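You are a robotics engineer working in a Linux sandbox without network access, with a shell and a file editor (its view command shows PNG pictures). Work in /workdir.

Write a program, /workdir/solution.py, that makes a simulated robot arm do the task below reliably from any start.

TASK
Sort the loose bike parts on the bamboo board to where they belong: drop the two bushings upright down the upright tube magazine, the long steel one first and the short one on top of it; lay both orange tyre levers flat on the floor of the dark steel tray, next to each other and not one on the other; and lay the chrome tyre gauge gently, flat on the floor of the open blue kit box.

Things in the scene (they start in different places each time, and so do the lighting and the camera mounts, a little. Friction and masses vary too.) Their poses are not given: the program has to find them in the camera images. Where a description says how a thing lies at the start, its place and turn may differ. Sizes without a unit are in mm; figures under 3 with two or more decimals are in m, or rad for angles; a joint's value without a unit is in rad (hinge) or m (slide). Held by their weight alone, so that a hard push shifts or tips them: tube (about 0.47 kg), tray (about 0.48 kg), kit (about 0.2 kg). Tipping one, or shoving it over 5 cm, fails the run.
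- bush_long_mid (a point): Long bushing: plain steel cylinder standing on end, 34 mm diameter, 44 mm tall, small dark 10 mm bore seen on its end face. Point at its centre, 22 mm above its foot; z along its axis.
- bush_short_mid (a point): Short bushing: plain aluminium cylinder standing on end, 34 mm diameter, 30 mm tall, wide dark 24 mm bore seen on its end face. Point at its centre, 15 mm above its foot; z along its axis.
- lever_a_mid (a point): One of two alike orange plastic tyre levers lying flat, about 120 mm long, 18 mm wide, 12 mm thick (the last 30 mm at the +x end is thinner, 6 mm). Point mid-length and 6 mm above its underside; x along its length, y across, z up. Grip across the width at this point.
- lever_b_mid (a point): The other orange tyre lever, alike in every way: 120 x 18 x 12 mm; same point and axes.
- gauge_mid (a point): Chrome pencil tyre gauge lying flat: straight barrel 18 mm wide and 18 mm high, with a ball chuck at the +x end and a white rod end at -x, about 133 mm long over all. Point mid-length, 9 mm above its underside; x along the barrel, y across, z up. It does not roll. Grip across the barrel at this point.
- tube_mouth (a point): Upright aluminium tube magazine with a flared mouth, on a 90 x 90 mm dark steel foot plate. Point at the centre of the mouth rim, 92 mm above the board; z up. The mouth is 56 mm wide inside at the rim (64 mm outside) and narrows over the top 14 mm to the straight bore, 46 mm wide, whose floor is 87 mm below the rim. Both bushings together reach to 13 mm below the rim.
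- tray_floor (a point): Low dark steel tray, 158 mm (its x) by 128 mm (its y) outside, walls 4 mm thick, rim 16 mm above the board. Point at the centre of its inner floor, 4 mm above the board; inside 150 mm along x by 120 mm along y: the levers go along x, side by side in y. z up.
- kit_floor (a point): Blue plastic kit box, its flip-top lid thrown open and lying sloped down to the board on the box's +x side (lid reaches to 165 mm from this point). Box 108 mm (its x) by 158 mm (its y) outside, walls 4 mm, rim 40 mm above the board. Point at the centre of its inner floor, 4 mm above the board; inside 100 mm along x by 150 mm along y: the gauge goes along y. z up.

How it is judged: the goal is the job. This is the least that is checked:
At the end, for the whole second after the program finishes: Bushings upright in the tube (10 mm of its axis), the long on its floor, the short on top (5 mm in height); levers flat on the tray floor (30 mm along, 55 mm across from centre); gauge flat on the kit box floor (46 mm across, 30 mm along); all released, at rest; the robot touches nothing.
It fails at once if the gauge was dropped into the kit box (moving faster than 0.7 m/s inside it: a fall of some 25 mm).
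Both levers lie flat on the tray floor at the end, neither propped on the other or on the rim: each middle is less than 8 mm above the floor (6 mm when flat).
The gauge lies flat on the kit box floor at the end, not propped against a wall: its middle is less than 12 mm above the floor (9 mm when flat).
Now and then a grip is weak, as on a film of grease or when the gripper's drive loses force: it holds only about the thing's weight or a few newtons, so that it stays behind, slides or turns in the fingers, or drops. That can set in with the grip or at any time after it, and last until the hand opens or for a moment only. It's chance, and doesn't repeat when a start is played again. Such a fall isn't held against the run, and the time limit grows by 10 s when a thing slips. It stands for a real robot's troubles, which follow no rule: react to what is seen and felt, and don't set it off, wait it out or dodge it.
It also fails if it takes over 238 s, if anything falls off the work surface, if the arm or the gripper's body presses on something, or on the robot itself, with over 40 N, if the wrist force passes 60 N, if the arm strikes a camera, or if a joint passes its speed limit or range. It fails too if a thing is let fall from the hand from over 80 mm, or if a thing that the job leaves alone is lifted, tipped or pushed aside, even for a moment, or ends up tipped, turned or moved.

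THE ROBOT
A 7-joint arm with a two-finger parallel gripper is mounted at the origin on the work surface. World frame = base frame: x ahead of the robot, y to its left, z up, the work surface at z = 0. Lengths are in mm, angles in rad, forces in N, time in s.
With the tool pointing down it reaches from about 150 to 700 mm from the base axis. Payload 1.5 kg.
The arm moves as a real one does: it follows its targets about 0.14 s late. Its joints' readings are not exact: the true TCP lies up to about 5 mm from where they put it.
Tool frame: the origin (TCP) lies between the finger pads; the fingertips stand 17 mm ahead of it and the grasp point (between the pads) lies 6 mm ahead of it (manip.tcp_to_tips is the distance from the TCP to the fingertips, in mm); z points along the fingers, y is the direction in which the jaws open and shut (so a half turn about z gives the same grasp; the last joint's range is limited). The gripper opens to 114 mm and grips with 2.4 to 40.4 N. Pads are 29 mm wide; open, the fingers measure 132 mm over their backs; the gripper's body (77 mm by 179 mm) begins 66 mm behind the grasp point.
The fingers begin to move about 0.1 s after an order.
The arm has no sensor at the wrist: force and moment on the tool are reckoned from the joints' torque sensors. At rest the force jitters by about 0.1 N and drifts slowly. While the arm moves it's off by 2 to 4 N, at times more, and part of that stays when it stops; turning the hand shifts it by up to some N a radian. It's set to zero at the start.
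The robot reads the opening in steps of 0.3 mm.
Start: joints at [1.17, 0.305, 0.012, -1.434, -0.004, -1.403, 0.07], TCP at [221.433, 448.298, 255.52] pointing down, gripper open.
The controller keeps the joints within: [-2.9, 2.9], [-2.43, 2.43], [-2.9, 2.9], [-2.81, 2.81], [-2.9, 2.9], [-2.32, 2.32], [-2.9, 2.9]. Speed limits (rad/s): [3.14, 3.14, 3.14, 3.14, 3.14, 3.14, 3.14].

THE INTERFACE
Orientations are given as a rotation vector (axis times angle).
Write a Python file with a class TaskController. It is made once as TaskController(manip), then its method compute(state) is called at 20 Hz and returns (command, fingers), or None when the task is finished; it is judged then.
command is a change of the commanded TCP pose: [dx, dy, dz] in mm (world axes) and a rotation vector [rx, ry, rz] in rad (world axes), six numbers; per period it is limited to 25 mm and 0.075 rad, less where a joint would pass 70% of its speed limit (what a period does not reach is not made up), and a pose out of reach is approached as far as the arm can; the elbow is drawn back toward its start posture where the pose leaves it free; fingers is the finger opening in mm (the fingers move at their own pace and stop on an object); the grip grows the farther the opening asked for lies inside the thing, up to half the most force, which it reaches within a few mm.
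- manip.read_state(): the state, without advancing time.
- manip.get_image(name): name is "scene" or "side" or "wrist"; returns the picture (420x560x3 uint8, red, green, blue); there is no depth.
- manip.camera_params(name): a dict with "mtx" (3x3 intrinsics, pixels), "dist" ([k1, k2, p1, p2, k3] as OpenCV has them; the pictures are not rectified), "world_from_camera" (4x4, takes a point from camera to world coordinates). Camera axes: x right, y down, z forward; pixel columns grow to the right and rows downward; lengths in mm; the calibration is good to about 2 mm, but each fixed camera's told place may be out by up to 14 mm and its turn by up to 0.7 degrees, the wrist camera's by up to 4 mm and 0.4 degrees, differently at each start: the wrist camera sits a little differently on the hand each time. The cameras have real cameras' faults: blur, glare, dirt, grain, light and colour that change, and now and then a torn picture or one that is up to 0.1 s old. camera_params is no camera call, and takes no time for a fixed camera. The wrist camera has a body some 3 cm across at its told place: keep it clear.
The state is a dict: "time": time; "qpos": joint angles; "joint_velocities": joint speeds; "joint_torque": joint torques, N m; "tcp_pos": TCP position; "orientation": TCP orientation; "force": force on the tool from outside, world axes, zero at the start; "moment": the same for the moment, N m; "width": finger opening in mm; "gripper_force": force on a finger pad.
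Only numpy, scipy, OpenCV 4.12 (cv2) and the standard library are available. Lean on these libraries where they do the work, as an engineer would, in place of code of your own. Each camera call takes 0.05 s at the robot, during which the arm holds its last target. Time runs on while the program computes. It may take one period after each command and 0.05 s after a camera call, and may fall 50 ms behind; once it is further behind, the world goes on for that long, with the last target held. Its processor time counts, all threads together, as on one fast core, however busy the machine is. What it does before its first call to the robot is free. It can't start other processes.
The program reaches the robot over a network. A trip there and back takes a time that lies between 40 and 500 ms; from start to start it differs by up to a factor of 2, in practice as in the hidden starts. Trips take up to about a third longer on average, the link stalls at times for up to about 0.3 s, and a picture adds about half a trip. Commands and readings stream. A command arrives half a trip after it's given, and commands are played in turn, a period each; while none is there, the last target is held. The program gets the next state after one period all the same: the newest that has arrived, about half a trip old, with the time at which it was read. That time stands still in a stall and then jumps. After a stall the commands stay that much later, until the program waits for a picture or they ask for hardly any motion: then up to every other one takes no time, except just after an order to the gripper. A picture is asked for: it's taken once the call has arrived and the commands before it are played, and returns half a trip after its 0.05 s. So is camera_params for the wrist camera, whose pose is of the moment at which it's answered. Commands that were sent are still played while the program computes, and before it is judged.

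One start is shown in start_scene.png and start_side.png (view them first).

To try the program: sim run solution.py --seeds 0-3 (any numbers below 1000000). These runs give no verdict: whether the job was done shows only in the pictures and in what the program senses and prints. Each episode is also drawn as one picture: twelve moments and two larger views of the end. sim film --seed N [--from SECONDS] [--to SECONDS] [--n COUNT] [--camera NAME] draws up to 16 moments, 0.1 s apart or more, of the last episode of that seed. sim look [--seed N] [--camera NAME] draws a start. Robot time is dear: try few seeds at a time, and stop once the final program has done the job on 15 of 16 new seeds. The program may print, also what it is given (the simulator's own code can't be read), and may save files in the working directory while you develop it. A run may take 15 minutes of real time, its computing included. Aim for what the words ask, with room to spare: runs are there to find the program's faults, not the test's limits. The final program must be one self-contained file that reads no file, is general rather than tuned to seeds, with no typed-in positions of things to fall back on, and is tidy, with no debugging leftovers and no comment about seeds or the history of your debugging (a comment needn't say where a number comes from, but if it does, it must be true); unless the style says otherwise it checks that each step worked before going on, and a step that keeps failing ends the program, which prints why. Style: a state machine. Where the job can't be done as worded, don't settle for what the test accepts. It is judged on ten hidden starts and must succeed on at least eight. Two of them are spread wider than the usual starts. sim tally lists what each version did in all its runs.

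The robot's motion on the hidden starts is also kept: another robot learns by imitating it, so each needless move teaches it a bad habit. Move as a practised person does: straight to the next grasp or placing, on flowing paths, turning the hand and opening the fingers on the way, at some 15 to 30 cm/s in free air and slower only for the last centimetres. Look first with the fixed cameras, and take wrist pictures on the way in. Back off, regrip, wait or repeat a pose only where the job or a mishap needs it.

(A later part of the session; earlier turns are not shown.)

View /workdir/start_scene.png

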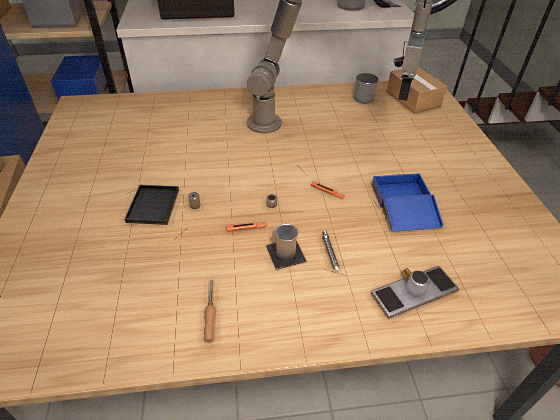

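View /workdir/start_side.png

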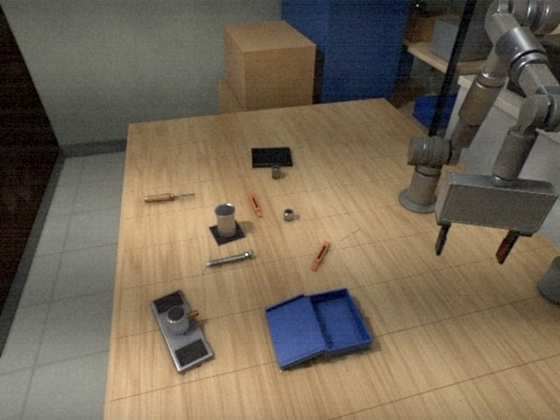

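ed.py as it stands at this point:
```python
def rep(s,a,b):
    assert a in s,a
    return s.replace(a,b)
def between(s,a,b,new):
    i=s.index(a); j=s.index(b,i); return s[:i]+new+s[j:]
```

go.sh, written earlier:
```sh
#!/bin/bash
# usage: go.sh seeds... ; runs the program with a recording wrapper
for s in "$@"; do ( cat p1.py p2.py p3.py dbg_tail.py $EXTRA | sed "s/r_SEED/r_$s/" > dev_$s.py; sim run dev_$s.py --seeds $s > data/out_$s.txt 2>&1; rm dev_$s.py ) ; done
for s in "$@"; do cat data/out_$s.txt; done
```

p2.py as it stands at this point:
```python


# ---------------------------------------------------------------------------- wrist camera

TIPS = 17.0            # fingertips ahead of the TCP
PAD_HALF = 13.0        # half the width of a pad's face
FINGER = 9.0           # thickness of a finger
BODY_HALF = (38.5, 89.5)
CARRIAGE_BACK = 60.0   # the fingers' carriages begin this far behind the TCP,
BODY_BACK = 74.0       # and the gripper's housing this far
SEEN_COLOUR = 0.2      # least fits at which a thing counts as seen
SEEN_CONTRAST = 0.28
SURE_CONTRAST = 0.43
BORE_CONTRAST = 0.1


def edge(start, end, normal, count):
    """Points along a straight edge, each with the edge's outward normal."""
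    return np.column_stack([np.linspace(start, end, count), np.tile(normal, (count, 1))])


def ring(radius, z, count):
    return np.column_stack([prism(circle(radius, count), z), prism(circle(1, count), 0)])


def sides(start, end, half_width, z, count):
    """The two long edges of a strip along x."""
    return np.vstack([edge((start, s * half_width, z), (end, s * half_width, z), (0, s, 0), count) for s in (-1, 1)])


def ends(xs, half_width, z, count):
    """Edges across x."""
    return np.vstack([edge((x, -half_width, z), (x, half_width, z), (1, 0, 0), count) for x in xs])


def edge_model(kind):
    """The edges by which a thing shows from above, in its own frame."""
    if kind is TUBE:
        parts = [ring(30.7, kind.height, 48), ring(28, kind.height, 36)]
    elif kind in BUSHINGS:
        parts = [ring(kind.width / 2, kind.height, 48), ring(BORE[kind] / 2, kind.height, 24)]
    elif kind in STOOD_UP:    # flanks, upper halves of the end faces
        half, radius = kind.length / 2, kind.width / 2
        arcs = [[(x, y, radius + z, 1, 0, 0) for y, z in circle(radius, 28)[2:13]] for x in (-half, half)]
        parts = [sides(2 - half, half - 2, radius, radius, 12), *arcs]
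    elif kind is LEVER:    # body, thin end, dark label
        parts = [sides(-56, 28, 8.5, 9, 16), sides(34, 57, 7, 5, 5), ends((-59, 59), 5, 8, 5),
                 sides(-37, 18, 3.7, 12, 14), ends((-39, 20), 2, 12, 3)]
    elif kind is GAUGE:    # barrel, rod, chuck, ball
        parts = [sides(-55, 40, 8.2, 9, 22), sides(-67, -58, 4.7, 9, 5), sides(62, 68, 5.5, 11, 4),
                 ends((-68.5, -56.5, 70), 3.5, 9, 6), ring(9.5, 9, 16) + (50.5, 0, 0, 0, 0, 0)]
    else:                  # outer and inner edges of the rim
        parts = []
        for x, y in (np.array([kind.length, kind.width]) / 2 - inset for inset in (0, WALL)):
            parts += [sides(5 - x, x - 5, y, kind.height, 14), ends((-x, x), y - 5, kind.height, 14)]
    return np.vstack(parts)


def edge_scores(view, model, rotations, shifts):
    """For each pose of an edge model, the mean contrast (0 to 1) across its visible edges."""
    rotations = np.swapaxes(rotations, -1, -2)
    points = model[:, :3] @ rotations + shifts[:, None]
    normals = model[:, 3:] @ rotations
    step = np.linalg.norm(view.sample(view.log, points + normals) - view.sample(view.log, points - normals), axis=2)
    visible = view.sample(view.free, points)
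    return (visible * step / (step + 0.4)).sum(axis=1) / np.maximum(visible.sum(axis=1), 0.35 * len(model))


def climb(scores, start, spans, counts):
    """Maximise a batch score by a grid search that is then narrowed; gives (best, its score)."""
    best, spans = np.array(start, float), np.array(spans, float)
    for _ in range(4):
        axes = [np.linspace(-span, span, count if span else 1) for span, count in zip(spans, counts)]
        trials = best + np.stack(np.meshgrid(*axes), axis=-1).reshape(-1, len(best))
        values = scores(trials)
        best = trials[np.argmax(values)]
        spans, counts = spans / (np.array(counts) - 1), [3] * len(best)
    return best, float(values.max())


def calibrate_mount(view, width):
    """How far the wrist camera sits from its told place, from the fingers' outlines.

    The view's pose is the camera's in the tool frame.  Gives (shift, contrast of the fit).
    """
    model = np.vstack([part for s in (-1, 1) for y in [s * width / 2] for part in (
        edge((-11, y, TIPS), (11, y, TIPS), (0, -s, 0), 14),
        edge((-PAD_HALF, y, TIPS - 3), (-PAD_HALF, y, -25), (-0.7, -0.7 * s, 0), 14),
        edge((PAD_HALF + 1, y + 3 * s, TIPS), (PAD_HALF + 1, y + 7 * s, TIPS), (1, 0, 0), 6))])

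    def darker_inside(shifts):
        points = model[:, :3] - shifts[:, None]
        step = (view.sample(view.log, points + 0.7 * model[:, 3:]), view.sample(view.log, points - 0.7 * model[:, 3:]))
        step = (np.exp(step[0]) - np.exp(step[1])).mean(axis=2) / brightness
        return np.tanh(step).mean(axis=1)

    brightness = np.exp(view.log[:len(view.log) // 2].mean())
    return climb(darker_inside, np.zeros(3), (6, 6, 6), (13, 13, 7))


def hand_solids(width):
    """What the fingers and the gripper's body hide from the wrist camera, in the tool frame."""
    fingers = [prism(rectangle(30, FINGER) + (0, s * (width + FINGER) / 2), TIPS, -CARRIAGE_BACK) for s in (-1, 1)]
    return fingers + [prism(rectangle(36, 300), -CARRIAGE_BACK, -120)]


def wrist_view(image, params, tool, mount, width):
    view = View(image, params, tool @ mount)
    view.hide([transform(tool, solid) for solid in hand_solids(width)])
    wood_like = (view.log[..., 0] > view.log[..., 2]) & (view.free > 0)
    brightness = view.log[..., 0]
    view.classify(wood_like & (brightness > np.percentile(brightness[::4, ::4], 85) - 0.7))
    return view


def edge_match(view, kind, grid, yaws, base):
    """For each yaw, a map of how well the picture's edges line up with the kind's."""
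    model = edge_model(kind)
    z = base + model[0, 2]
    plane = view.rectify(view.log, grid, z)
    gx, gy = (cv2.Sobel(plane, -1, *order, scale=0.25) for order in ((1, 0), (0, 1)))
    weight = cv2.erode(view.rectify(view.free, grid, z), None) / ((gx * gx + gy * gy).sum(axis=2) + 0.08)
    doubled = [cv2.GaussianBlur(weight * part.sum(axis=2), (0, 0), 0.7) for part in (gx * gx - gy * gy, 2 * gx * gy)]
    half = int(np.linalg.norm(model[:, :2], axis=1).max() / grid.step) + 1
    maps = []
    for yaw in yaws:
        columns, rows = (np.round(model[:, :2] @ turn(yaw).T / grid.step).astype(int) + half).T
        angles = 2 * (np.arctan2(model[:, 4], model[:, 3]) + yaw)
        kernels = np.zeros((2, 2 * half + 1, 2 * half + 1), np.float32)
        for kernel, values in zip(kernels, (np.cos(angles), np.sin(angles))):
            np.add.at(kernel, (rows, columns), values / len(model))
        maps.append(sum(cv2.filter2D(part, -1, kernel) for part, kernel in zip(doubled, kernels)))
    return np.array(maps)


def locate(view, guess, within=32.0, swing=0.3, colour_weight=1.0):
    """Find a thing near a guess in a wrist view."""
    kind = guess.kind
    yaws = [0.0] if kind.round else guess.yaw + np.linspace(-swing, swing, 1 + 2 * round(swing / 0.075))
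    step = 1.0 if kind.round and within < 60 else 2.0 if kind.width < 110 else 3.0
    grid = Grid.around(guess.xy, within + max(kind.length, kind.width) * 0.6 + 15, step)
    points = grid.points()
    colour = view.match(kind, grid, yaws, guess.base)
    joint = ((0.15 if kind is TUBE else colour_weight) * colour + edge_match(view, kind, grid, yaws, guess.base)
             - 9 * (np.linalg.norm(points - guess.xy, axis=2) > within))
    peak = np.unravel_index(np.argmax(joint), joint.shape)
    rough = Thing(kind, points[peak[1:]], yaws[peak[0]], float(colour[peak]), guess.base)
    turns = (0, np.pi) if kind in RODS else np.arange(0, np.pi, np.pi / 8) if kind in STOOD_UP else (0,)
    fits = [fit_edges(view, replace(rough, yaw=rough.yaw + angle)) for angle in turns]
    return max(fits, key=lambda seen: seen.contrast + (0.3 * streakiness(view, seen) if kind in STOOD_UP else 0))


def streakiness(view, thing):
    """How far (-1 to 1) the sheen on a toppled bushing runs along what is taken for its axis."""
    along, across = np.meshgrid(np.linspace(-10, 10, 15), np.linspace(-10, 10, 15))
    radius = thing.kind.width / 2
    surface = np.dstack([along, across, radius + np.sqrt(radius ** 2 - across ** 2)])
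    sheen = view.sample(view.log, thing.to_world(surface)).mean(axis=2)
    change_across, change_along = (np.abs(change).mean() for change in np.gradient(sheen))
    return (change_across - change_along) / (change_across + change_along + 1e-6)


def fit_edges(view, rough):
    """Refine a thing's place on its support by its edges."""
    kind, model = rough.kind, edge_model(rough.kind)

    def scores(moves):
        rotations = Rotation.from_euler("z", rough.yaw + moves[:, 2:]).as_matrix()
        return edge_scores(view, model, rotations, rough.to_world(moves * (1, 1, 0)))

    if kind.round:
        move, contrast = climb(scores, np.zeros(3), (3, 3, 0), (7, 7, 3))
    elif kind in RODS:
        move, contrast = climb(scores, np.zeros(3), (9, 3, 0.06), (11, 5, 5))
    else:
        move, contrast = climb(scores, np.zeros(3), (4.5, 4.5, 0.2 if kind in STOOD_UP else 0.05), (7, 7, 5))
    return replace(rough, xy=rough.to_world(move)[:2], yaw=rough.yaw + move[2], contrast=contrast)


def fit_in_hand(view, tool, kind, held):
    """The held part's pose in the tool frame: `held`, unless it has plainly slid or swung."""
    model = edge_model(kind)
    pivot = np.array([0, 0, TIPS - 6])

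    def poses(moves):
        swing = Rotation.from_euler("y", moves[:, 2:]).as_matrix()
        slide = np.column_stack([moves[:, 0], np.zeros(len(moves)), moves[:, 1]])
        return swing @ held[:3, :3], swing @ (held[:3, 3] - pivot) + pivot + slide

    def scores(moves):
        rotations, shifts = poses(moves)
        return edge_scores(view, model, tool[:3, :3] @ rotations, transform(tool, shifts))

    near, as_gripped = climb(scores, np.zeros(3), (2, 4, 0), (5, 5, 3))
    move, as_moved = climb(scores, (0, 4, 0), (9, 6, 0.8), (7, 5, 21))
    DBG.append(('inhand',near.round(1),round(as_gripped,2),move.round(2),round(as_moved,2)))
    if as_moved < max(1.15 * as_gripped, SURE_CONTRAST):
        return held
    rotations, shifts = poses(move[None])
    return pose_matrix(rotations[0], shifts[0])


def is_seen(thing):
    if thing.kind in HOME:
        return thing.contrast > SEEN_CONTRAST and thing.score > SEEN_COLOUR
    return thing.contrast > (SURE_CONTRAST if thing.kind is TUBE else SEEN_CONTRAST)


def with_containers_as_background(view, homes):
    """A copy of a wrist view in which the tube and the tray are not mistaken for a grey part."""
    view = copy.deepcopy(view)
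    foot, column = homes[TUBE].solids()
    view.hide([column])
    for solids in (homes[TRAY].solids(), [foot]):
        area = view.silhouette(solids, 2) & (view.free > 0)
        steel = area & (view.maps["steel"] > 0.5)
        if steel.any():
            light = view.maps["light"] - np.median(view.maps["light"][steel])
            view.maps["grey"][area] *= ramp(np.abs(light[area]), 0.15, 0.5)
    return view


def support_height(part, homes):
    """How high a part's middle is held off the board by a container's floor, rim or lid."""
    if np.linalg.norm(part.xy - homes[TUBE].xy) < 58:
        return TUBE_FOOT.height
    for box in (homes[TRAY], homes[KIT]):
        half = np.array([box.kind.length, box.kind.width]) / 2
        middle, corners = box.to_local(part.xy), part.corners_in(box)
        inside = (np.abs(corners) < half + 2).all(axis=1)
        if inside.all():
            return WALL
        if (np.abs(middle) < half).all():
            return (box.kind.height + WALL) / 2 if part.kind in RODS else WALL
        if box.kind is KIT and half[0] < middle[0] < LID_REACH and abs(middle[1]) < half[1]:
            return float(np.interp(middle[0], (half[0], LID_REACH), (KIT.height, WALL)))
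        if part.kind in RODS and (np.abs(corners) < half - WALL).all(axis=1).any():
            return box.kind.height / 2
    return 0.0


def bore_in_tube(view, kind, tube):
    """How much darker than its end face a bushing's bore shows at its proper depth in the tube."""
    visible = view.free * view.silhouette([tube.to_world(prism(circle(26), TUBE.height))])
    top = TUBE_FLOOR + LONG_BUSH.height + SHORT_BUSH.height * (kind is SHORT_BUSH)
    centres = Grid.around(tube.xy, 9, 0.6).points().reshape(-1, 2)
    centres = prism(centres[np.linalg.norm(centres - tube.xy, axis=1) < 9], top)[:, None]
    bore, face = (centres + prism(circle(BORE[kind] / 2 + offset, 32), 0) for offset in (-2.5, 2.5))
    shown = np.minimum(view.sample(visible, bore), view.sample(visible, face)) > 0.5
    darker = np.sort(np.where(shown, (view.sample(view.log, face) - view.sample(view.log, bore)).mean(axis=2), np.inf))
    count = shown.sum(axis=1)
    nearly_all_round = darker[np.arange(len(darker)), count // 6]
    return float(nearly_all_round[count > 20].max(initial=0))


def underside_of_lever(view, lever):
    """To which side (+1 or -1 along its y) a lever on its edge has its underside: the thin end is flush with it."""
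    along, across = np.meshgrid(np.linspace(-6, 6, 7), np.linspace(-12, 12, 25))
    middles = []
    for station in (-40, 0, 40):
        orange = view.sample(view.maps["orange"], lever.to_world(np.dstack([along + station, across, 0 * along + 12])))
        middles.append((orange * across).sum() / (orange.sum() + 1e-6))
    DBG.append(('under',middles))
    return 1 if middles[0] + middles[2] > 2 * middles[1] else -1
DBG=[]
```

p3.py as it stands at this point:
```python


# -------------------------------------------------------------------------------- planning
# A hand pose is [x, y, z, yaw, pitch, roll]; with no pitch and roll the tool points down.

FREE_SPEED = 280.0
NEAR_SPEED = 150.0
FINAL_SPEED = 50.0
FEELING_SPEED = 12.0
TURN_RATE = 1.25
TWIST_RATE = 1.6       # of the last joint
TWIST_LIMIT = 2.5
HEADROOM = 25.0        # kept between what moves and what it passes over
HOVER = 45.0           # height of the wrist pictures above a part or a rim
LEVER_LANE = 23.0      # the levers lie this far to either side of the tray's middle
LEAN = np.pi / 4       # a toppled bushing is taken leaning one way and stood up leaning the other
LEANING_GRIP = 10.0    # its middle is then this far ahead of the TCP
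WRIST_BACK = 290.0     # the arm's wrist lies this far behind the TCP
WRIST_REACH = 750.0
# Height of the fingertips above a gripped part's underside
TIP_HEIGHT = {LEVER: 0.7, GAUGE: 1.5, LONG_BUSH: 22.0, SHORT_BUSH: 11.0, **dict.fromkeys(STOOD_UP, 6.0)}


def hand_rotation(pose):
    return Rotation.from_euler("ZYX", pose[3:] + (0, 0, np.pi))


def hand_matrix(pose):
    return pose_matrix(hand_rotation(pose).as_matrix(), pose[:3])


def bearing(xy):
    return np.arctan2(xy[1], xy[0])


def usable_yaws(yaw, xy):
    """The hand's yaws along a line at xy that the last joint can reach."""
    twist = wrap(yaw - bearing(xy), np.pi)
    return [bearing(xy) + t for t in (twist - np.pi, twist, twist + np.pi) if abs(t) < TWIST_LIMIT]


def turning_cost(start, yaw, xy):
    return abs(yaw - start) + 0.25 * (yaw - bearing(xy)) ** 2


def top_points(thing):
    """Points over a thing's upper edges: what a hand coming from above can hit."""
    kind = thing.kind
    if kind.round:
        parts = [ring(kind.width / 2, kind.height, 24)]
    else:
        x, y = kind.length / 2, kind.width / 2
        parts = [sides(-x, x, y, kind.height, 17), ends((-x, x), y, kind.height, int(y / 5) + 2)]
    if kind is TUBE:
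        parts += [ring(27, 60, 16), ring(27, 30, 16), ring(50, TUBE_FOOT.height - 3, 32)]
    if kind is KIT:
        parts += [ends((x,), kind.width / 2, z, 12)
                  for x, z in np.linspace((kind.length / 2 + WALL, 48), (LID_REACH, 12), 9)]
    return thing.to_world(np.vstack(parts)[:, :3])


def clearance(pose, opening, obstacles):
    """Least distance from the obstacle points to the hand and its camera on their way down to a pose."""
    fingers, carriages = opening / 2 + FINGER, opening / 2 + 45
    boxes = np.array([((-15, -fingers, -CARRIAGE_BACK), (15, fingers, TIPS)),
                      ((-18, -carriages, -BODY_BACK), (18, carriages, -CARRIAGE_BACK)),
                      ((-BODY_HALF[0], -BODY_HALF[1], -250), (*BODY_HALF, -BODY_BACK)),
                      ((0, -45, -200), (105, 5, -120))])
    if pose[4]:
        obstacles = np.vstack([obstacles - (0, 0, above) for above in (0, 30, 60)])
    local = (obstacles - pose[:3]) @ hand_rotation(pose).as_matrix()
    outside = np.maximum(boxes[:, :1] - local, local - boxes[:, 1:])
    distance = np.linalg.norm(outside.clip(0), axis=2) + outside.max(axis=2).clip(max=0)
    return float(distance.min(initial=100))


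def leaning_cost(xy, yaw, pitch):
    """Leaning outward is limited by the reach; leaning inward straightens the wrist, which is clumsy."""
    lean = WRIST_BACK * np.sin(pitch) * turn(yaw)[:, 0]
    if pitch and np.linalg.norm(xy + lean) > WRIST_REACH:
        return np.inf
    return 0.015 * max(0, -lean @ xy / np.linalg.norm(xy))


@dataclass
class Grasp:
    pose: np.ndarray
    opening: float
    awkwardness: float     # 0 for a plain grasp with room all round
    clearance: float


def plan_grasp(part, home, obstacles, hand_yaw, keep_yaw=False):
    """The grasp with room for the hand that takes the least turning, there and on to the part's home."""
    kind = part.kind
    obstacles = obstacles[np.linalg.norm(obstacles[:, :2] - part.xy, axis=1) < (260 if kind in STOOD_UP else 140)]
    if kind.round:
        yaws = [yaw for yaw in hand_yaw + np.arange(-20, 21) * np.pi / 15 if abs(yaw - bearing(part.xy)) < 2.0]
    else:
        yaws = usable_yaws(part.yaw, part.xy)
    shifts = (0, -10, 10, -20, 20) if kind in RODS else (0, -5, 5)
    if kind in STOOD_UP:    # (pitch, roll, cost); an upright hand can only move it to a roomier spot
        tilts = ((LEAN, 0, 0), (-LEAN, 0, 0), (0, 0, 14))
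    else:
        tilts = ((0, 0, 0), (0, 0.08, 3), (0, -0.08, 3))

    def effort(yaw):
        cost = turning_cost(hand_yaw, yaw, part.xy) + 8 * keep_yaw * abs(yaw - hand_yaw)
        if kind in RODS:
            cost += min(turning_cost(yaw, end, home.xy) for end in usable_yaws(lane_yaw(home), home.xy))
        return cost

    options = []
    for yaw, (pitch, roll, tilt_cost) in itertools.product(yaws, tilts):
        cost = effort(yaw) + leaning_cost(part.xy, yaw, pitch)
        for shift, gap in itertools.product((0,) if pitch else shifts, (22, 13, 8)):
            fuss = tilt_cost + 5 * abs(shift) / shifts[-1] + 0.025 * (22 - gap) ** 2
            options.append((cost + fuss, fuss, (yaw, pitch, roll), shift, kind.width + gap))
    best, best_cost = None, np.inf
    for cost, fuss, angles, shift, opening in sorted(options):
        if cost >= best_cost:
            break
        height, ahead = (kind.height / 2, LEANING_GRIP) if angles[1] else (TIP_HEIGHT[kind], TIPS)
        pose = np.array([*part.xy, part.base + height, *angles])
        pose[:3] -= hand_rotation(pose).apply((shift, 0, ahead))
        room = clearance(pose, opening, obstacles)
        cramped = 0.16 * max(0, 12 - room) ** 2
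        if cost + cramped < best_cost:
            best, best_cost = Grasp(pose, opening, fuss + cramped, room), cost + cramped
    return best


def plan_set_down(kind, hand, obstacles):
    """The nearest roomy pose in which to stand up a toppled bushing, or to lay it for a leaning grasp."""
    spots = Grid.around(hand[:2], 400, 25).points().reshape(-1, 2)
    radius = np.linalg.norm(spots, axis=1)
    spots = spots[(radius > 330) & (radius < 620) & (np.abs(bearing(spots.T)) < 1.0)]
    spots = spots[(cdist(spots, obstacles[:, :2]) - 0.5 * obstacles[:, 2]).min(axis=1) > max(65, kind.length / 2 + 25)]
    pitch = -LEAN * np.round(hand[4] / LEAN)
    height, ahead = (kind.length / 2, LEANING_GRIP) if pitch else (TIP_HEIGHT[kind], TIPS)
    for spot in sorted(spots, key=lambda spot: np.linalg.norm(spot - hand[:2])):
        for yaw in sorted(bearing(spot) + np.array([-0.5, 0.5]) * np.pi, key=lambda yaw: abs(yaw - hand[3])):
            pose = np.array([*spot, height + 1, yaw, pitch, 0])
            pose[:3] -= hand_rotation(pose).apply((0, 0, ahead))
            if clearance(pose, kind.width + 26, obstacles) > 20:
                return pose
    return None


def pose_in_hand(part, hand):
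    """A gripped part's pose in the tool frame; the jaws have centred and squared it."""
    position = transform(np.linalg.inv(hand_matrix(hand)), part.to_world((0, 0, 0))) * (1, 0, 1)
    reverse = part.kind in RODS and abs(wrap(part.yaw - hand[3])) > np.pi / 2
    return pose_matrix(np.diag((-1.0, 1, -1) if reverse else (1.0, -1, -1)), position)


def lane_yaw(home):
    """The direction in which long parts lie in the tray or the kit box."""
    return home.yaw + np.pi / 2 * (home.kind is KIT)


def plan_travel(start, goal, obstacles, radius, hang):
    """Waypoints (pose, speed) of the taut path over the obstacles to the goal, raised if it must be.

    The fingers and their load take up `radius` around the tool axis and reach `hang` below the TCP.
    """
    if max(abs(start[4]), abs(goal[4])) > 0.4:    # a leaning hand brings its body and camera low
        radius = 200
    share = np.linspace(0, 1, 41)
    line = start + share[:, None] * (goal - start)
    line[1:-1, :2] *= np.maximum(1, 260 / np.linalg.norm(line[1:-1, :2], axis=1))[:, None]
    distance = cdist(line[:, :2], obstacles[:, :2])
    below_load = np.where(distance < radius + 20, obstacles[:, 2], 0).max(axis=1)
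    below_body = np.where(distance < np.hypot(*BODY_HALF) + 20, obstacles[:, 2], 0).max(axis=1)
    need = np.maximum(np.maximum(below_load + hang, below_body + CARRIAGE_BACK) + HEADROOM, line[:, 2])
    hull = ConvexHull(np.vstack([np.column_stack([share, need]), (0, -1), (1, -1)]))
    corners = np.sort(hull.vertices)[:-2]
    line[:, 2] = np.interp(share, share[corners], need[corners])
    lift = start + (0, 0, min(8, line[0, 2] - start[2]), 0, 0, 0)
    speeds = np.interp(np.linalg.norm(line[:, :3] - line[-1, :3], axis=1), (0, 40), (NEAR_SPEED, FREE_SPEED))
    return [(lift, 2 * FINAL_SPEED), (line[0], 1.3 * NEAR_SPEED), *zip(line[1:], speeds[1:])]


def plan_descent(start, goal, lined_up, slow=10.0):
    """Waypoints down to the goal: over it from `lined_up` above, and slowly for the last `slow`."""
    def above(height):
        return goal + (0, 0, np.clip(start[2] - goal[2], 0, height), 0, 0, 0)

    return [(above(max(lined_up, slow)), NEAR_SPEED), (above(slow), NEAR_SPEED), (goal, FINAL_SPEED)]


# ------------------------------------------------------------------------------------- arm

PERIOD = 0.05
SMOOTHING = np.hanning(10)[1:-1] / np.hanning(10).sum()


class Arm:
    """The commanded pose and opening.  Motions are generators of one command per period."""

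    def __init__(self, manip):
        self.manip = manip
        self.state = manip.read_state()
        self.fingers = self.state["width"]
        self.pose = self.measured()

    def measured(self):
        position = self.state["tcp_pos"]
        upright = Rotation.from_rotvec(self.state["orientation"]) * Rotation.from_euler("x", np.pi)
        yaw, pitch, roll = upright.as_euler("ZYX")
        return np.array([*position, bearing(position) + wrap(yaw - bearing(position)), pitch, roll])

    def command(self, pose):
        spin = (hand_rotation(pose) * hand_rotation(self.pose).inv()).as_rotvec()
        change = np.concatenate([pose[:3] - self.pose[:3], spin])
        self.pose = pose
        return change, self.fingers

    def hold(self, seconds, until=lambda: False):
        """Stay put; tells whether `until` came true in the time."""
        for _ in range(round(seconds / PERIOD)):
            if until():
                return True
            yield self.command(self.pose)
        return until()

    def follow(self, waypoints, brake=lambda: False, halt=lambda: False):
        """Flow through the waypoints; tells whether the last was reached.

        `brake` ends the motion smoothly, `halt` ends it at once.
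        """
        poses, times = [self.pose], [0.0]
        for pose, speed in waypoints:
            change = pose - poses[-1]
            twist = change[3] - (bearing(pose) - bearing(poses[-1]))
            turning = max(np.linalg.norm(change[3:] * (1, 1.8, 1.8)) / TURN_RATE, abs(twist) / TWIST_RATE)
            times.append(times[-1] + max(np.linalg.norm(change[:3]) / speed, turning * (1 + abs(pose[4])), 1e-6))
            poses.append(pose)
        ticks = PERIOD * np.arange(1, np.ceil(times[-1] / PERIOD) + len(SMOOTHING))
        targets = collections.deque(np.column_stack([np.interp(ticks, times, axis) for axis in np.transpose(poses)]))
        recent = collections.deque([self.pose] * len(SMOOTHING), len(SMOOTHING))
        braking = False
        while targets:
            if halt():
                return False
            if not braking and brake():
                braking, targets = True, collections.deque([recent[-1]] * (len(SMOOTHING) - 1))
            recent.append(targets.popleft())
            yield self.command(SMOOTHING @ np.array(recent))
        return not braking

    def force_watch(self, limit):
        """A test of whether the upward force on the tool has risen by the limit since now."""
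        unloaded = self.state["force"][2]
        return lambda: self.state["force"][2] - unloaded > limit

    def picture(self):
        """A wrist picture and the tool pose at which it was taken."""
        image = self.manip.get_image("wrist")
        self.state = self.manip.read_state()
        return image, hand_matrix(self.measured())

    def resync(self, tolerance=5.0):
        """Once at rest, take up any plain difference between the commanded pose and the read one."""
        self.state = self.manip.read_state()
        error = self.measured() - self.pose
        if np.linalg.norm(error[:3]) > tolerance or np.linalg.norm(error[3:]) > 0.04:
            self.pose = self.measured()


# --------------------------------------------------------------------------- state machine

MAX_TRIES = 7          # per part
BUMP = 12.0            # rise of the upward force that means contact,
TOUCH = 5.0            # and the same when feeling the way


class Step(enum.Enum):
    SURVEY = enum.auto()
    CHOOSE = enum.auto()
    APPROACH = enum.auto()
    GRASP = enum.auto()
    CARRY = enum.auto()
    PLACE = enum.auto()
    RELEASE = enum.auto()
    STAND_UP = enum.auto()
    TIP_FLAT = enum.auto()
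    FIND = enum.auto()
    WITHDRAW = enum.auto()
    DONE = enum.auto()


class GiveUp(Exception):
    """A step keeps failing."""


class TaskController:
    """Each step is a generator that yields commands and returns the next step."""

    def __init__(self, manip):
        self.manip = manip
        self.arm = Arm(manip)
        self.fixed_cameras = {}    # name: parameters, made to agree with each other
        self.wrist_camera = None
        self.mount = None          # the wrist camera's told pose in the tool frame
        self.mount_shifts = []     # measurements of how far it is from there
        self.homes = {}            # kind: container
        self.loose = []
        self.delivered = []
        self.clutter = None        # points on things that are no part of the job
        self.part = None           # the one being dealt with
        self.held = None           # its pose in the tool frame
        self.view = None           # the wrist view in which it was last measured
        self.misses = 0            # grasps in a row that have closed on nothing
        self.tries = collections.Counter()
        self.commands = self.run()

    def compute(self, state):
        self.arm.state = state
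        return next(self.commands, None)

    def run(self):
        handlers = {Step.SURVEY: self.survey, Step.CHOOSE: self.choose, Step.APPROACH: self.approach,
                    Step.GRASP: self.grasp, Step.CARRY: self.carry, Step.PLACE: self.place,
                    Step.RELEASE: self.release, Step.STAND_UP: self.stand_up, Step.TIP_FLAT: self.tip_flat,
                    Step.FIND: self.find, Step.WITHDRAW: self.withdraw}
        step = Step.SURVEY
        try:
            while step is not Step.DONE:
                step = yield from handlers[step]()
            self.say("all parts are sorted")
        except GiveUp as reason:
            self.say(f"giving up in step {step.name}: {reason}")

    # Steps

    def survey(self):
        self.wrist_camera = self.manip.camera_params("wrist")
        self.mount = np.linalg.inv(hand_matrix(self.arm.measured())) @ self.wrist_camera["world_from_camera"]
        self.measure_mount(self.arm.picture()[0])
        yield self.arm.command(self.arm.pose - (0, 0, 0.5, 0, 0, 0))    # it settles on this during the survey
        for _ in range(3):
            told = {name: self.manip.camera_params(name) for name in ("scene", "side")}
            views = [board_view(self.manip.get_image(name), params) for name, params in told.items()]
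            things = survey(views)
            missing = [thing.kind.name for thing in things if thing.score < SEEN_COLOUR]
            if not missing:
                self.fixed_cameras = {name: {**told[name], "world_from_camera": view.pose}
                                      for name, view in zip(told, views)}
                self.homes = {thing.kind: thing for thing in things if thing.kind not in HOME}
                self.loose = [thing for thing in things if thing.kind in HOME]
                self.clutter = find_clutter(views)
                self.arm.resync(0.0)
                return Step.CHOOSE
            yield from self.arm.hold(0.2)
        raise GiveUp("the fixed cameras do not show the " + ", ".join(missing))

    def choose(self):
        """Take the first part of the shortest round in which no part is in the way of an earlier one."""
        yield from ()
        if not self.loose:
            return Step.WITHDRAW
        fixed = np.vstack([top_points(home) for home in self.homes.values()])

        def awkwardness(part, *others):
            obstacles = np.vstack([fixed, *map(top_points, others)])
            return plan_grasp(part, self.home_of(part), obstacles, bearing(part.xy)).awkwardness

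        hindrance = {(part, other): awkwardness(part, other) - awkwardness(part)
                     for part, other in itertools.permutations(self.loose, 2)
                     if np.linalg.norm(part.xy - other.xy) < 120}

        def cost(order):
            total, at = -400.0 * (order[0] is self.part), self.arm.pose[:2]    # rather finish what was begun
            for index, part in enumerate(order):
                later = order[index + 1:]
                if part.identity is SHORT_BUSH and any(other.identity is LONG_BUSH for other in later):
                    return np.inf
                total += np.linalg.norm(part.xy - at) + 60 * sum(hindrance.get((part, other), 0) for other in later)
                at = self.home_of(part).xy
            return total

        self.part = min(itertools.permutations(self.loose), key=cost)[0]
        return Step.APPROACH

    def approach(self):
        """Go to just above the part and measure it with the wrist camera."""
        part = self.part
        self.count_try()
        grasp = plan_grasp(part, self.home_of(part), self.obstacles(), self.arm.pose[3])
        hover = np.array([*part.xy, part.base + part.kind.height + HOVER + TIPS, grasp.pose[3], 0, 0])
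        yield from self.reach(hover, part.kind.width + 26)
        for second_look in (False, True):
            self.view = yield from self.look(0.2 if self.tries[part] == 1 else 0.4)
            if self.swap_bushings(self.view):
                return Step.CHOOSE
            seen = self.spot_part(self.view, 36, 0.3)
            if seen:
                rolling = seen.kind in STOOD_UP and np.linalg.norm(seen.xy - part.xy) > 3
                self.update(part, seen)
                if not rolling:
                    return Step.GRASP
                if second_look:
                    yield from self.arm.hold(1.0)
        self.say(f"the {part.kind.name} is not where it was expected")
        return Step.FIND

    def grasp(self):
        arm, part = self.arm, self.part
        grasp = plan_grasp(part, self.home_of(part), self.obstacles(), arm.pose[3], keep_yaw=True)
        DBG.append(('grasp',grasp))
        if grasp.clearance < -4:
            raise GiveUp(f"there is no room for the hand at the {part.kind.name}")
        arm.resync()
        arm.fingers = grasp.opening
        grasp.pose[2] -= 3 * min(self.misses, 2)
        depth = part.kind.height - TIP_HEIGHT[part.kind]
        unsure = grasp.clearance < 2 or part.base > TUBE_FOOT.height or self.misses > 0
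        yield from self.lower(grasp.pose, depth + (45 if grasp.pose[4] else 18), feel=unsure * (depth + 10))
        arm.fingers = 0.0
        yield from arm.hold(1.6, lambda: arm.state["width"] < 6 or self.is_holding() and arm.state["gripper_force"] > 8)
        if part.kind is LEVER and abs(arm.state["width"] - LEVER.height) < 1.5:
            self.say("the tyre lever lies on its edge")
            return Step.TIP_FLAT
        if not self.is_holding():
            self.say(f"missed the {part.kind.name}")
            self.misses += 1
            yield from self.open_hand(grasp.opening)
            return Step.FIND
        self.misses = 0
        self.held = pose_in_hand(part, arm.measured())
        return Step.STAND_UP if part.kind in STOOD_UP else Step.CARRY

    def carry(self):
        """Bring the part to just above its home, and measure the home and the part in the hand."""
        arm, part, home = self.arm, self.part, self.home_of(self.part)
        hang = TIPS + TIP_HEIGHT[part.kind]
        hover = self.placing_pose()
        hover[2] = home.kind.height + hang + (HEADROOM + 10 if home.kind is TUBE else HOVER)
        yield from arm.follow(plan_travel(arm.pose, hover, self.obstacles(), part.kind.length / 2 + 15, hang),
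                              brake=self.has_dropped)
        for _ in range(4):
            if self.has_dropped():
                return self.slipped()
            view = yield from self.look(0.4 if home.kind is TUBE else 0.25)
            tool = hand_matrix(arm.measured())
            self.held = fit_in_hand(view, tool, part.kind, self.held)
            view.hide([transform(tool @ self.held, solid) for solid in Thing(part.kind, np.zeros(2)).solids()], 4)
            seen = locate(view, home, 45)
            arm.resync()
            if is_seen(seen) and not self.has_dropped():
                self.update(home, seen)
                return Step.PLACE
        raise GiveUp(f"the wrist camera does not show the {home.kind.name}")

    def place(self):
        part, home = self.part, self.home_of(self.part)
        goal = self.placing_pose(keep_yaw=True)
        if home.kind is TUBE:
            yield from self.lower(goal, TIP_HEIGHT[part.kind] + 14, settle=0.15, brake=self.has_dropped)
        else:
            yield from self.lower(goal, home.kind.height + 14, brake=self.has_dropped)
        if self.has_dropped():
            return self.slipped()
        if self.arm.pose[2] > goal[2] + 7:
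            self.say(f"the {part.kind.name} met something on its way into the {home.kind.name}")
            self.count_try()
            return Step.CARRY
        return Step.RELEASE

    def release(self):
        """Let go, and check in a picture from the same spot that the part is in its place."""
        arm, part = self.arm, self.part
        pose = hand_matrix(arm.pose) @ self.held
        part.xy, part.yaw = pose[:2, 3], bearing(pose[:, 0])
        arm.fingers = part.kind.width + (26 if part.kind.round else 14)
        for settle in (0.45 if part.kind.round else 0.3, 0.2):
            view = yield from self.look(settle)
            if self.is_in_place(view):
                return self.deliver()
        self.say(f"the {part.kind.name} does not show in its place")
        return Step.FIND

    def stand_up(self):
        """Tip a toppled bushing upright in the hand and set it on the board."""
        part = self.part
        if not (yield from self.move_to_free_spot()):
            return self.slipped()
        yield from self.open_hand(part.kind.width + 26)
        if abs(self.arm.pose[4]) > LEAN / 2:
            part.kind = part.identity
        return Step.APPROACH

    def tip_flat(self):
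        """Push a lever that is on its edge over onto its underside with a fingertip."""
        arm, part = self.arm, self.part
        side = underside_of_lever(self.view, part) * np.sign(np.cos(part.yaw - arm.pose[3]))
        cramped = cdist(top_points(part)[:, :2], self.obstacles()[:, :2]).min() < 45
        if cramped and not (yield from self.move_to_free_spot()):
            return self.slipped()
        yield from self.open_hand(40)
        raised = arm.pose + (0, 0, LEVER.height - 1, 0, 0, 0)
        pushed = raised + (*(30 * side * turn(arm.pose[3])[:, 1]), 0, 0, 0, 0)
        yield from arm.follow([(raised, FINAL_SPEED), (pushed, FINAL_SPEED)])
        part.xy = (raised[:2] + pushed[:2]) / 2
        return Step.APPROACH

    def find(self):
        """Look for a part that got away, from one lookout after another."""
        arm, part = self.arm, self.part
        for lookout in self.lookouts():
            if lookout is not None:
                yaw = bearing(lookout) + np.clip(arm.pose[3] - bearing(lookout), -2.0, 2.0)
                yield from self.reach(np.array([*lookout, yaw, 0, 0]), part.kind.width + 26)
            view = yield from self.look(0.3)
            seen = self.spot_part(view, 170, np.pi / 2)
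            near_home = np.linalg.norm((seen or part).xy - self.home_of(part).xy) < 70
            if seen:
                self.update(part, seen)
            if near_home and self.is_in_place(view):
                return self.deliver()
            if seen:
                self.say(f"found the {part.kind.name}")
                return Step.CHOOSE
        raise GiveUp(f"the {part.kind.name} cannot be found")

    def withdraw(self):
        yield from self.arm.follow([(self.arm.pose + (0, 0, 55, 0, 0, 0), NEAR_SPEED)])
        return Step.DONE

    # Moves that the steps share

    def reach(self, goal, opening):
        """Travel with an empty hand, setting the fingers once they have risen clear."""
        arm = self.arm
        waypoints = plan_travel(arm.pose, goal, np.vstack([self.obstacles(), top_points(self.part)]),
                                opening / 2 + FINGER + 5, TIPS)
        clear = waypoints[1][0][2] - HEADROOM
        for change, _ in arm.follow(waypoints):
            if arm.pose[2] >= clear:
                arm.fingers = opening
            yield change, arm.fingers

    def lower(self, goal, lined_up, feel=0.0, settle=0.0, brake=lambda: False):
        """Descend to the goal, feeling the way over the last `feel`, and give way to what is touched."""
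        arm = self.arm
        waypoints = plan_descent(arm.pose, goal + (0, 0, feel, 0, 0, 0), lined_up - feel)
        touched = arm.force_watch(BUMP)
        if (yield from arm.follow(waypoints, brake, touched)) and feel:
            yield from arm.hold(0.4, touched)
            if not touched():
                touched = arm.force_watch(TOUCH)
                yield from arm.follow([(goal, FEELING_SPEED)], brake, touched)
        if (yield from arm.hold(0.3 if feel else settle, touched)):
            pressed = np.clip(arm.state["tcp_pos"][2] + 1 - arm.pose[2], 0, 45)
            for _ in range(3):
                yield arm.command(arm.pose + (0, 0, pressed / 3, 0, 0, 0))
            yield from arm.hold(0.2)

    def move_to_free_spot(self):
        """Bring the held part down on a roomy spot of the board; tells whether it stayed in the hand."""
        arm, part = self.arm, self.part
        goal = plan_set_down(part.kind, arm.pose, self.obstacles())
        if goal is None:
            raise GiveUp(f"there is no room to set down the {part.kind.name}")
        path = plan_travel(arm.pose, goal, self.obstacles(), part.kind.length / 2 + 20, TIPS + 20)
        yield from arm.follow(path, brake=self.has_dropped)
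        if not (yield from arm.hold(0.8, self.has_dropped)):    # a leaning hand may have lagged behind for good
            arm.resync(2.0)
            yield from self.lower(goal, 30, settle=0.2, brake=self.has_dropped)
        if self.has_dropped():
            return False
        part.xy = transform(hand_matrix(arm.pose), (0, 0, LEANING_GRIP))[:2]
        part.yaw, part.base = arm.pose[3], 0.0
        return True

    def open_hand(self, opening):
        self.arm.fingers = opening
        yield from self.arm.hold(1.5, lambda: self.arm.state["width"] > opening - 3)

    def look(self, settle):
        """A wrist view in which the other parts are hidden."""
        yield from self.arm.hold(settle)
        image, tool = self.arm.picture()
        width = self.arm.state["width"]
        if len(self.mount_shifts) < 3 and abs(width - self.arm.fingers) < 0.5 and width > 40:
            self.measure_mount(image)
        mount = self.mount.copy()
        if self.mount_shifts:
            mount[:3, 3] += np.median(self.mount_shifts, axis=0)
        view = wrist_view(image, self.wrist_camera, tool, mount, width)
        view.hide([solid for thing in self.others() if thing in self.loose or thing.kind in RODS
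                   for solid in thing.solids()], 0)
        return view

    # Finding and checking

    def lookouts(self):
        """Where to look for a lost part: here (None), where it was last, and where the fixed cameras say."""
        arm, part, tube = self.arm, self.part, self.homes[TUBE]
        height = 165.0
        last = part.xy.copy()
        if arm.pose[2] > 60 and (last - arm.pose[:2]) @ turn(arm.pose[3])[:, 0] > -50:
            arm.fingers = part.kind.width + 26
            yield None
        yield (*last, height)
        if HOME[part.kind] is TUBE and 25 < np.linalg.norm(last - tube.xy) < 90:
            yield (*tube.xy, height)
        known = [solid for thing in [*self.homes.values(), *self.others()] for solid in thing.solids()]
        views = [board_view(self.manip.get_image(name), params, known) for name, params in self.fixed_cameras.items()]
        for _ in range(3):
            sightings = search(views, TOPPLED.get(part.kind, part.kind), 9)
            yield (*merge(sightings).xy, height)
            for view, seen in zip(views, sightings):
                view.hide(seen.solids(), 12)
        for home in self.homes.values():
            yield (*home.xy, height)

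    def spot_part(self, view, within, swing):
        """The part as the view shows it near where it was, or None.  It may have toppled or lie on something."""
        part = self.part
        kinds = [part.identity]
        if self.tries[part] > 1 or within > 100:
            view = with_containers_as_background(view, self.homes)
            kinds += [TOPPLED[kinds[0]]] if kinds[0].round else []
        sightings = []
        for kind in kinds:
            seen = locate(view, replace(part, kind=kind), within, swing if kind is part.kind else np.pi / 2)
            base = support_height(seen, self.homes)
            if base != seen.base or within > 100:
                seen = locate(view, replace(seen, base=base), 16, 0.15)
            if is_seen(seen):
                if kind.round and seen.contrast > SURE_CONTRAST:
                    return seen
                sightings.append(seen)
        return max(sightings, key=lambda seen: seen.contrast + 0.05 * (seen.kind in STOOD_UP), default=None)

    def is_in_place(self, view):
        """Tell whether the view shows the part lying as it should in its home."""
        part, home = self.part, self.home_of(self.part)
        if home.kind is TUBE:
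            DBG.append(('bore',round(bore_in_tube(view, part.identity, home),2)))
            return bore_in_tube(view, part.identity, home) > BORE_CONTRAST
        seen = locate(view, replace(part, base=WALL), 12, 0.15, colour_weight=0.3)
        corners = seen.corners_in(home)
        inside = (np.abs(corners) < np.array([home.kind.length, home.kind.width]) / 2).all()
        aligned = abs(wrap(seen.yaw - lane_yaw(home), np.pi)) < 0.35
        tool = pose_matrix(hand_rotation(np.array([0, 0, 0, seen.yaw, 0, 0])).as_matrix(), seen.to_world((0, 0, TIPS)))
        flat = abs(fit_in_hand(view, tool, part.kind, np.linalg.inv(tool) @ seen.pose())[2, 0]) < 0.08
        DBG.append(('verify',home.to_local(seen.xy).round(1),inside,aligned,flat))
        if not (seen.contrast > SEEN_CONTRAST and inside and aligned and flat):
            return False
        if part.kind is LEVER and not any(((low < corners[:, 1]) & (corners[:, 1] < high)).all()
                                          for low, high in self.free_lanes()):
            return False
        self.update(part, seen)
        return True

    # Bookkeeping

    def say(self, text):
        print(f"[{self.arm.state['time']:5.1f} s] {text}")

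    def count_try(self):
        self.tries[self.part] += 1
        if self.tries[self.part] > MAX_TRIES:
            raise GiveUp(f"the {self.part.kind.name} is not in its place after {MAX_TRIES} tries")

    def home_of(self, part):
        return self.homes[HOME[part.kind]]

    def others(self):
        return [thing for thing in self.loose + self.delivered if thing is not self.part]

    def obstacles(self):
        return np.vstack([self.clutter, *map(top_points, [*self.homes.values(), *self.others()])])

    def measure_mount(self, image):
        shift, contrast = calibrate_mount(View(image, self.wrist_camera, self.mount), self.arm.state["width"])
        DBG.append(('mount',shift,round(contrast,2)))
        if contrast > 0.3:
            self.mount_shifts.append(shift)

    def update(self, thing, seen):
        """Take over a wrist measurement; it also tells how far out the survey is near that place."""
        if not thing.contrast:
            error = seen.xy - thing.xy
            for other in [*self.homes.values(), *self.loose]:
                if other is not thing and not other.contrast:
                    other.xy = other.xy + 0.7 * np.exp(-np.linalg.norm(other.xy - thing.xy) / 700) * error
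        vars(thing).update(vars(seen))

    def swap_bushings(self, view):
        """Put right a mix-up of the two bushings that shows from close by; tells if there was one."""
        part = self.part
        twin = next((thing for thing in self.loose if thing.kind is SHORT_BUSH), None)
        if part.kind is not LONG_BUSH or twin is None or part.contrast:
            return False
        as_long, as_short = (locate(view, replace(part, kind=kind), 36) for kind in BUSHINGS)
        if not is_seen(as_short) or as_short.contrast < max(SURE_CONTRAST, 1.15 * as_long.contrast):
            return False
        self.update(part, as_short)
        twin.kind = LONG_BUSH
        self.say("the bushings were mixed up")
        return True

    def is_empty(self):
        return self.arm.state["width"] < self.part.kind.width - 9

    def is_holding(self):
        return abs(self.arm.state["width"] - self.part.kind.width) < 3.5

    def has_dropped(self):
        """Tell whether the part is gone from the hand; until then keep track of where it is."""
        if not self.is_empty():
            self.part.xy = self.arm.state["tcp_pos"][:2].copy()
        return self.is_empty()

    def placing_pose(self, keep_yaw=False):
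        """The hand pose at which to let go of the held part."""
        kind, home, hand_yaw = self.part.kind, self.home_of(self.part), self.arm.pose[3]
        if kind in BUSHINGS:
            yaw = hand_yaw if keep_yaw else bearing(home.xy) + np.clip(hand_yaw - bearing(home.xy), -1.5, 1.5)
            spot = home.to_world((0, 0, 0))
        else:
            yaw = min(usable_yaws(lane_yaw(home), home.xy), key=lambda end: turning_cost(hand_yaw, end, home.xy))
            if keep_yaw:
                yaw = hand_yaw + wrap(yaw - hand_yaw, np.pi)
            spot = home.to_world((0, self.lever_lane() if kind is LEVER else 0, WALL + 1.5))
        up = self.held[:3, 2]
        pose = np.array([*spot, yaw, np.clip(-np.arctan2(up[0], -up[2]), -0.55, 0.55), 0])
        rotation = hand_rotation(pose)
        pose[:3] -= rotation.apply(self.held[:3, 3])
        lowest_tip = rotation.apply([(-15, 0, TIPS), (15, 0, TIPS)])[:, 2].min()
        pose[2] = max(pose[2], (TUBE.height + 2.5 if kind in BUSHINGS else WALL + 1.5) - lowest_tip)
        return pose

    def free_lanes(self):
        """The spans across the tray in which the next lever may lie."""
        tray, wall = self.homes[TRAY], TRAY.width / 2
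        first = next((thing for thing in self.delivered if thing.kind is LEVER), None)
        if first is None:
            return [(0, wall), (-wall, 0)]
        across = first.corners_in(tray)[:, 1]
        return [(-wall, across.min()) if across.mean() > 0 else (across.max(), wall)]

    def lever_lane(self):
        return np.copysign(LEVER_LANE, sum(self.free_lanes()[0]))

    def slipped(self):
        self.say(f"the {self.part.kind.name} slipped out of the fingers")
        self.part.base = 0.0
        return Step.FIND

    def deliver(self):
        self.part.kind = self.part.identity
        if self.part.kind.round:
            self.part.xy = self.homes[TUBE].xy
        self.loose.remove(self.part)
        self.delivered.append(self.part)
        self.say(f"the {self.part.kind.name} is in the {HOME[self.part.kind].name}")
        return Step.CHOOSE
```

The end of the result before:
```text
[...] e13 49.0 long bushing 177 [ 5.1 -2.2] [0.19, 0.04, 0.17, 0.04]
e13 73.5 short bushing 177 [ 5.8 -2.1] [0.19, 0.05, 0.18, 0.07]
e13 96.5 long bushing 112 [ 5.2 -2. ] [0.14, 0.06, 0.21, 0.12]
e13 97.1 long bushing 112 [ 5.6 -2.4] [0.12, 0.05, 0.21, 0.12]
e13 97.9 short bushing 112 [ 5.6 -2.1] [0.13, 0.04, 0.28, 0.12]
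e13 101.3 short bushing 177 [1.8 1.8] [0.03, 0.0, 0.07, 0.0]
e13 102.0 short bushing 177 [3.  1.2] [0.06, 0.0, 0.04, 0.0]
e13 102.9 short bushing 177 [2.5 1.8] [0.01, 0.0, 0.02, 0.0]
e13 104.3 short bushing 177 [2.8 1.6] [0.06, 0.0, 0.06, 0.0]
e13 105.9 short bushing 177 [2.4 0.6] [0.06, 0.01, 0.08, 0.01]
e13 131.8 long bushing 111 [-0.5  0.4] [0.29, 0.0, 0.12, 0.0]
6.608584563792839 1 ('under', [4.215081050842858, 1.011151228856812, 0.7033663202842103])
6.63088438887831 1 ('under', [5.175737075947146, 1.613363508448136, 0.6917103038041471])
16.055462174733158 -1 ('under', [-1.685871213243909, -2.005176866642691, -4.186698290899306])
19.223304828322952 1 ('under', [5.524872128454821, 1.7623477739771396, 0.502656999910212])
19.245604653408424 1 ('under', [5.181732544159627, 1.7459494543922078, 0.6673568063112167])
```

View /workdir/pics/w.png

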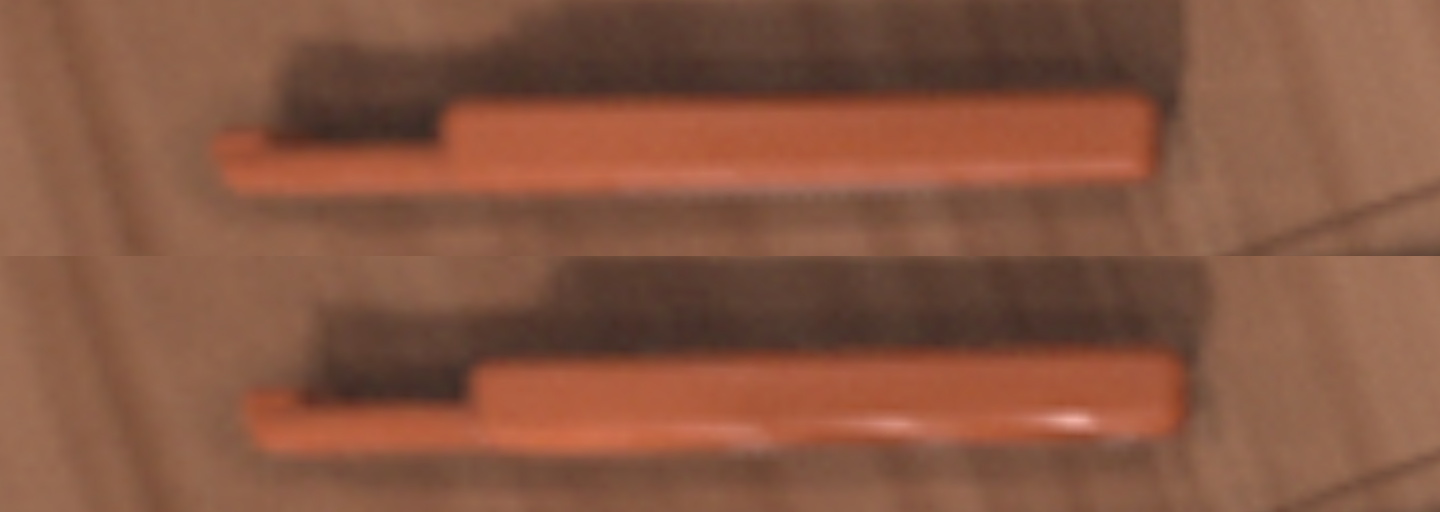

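```bash
cd /workdir; python3 - <<'E'
from ed import *
t=open('p2.py').read()
t=rep(t,"BORE_CONTRAST = 0.1","BORE_CONTRAST = 0.3")
t=rep(t,"def underside_of_lever",'''def shows_label(view, lever):
    """Tell whether a lever has its dark label on top, as it has not when it is on its edge."""
    strips = [prism(np.linspace((-15, y), (15, y), 9), LEVER.height) for y in (-6, 0, 6)]
    left, middle, right = view.sample(view.log, lever.to_world(strips))[..., 0].mean(axis=1)
    return min(left, right) - middle > 0.2


def underside_of_lever''')
open('p2.py','w').write(t)
s=open('p3.py').read()
s=rep(s,"            if near_home and self.is_in_place(view):","            if near_home and (part.kind is not LEVER or shows_label(view, part)) and self.is_in_place(view):")
open('p3.py','w').write(s)
E
EXTRA=drop.py ./go.sh 9 22 17
```

```text
seed 9: ran (112.5 s, 3.77 s of it while the program computed)
  peaks (forces smoothed over 0.04 s; joint_speed as a share of its limit): {'wrist_N': 7.52, 'joint_speed': 0.46}
  printed:
    forced drop at 173.88545249556879
    [  8.5 s] the tyre lever slipped out of the fingers
    [ 10.2 s] found the tyre lever
    [ 17.8 s] the tyre lever is in the tray
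    forced drop at 82.39082561800116
    [ 25.1 s] the long bushing slipped out of the fingers
    [ 25.8 s] found the long bushing
    [ 33.8 s] the long bushing is in the tube
    forced drop at 177.24421037633928
    [ 40.6 s] the tyre gauge slipped out of the fingers
    [ 41.2 s] found the tyre gauge
    [ 51.0 s] the tyre gauge is in the kit box
    forced drop at 106.67161125122996
    [ 58.3 s] the tyre lever slipped out of the fingers
    [ 59.9 s] found the tyre lever
    [ 64.4 s] the tyre lever lies on its edge
    [ 74.3 s] the tyre lever lies on its edge
    [ 83.5 s] the tyre lever lies on its edge
    [ 92.7 s] the tyre lever lies on its edge
    [101.9 s] the tyre lever lies on its edge
    [108.2 s] the tyre lever lies on its edge
    [110.0 s] giving up in step APPROACH: the tyre lever is not in its place after 7 tries
    weak [(22.1, 1), (73.6, 14)] 78
seed 9 drawn, picture: /workdir/pics/film_43_9.png
1 run
seed 22: ran (63.77 s, 3.16 s of it while the program computed)
  peaks (forces smoothed over 0.04 s; joint_speed as a share of its limit): {'wrist_N': 7.49, 'joint_speed': 0.44}
  printed:
    forced drop at 83.48751887298877
    [  9.8 s] the tyre gauge slipped out of the fingers
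    [ 10.6 s] found the tyre gauge
    [ 18.6 s] the tyre gauge is in the kit box
    forced drop at 104.03963421106718
    [ 25.6 s] the long bushing slipped out of the fingers
    [ 27.2 s] found the toppled long bushing
    [ 51.2 s] the long bushing is in the tube
    forced drop at 122.5863826280736
    [ 58.3 s] the tyre lever slipped out of the fingers
    [ 59.1 s] found the tyre lever
    [ 60.9 s] giving up in step GRASP: there is no room for the hand at the tyre lever
    weak [(25.2, 1), (37.4, 14)] 2
seed 22 drawn, picture: /workdir/pics/film_44_22.png
1 run
seed 17: ran (84.24 s, 3.86 s of it while the program computed)
  peaks (forces smoothed over 0.04 s; joint_speed as a share of its limit): {'wrist_N': 8.13, 'joint_speed': 0.49}
  printed:
    forced drop at 168.0870650523294
    [  8.4 s] the tyre lever slipped out of the fingers
    [  9.0 s] found the tyre lever
    [ 17.0 s] the tyre lever is in the tray
    forced drop at 53.888497563863396
    [ 23.5 s] the tyre lever slipped out of the fingers
    [ 24.1 s] the tyre lever is in the tray
    forced drop at 209.23838560852357
    [ 29.8 s] the tyre gauge slipped out of the fingers
    [ 30.4 s] found the tyre gauge
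    [ 38.2 s] the tyre gauge is in the kit box
    forced drop at 138.66369363657634
    [ 44.0 s] the long bushing slipped out of the fingers
    [ 44.6 s] found the toppled long bushing
    [ 67.6 s] the long bushing is in the tube
    forced drop at 148.67059199015088
    [ 73.0 s] the short bushing slipped out of the fingers
    [ 73.6 s] found the short bushing
    [ 81.2 s] the short bushing is in the tube
    [ 82.0 s] all parts are sorted
    weak [(14.2, 9), (36.6, 11), (42.5, 12), (63.4, 13), (71.4, 12), (77.1, 11)] 8
seed 17 drawn, picture: /workdir/pics/film_45_17.png
1 run
```

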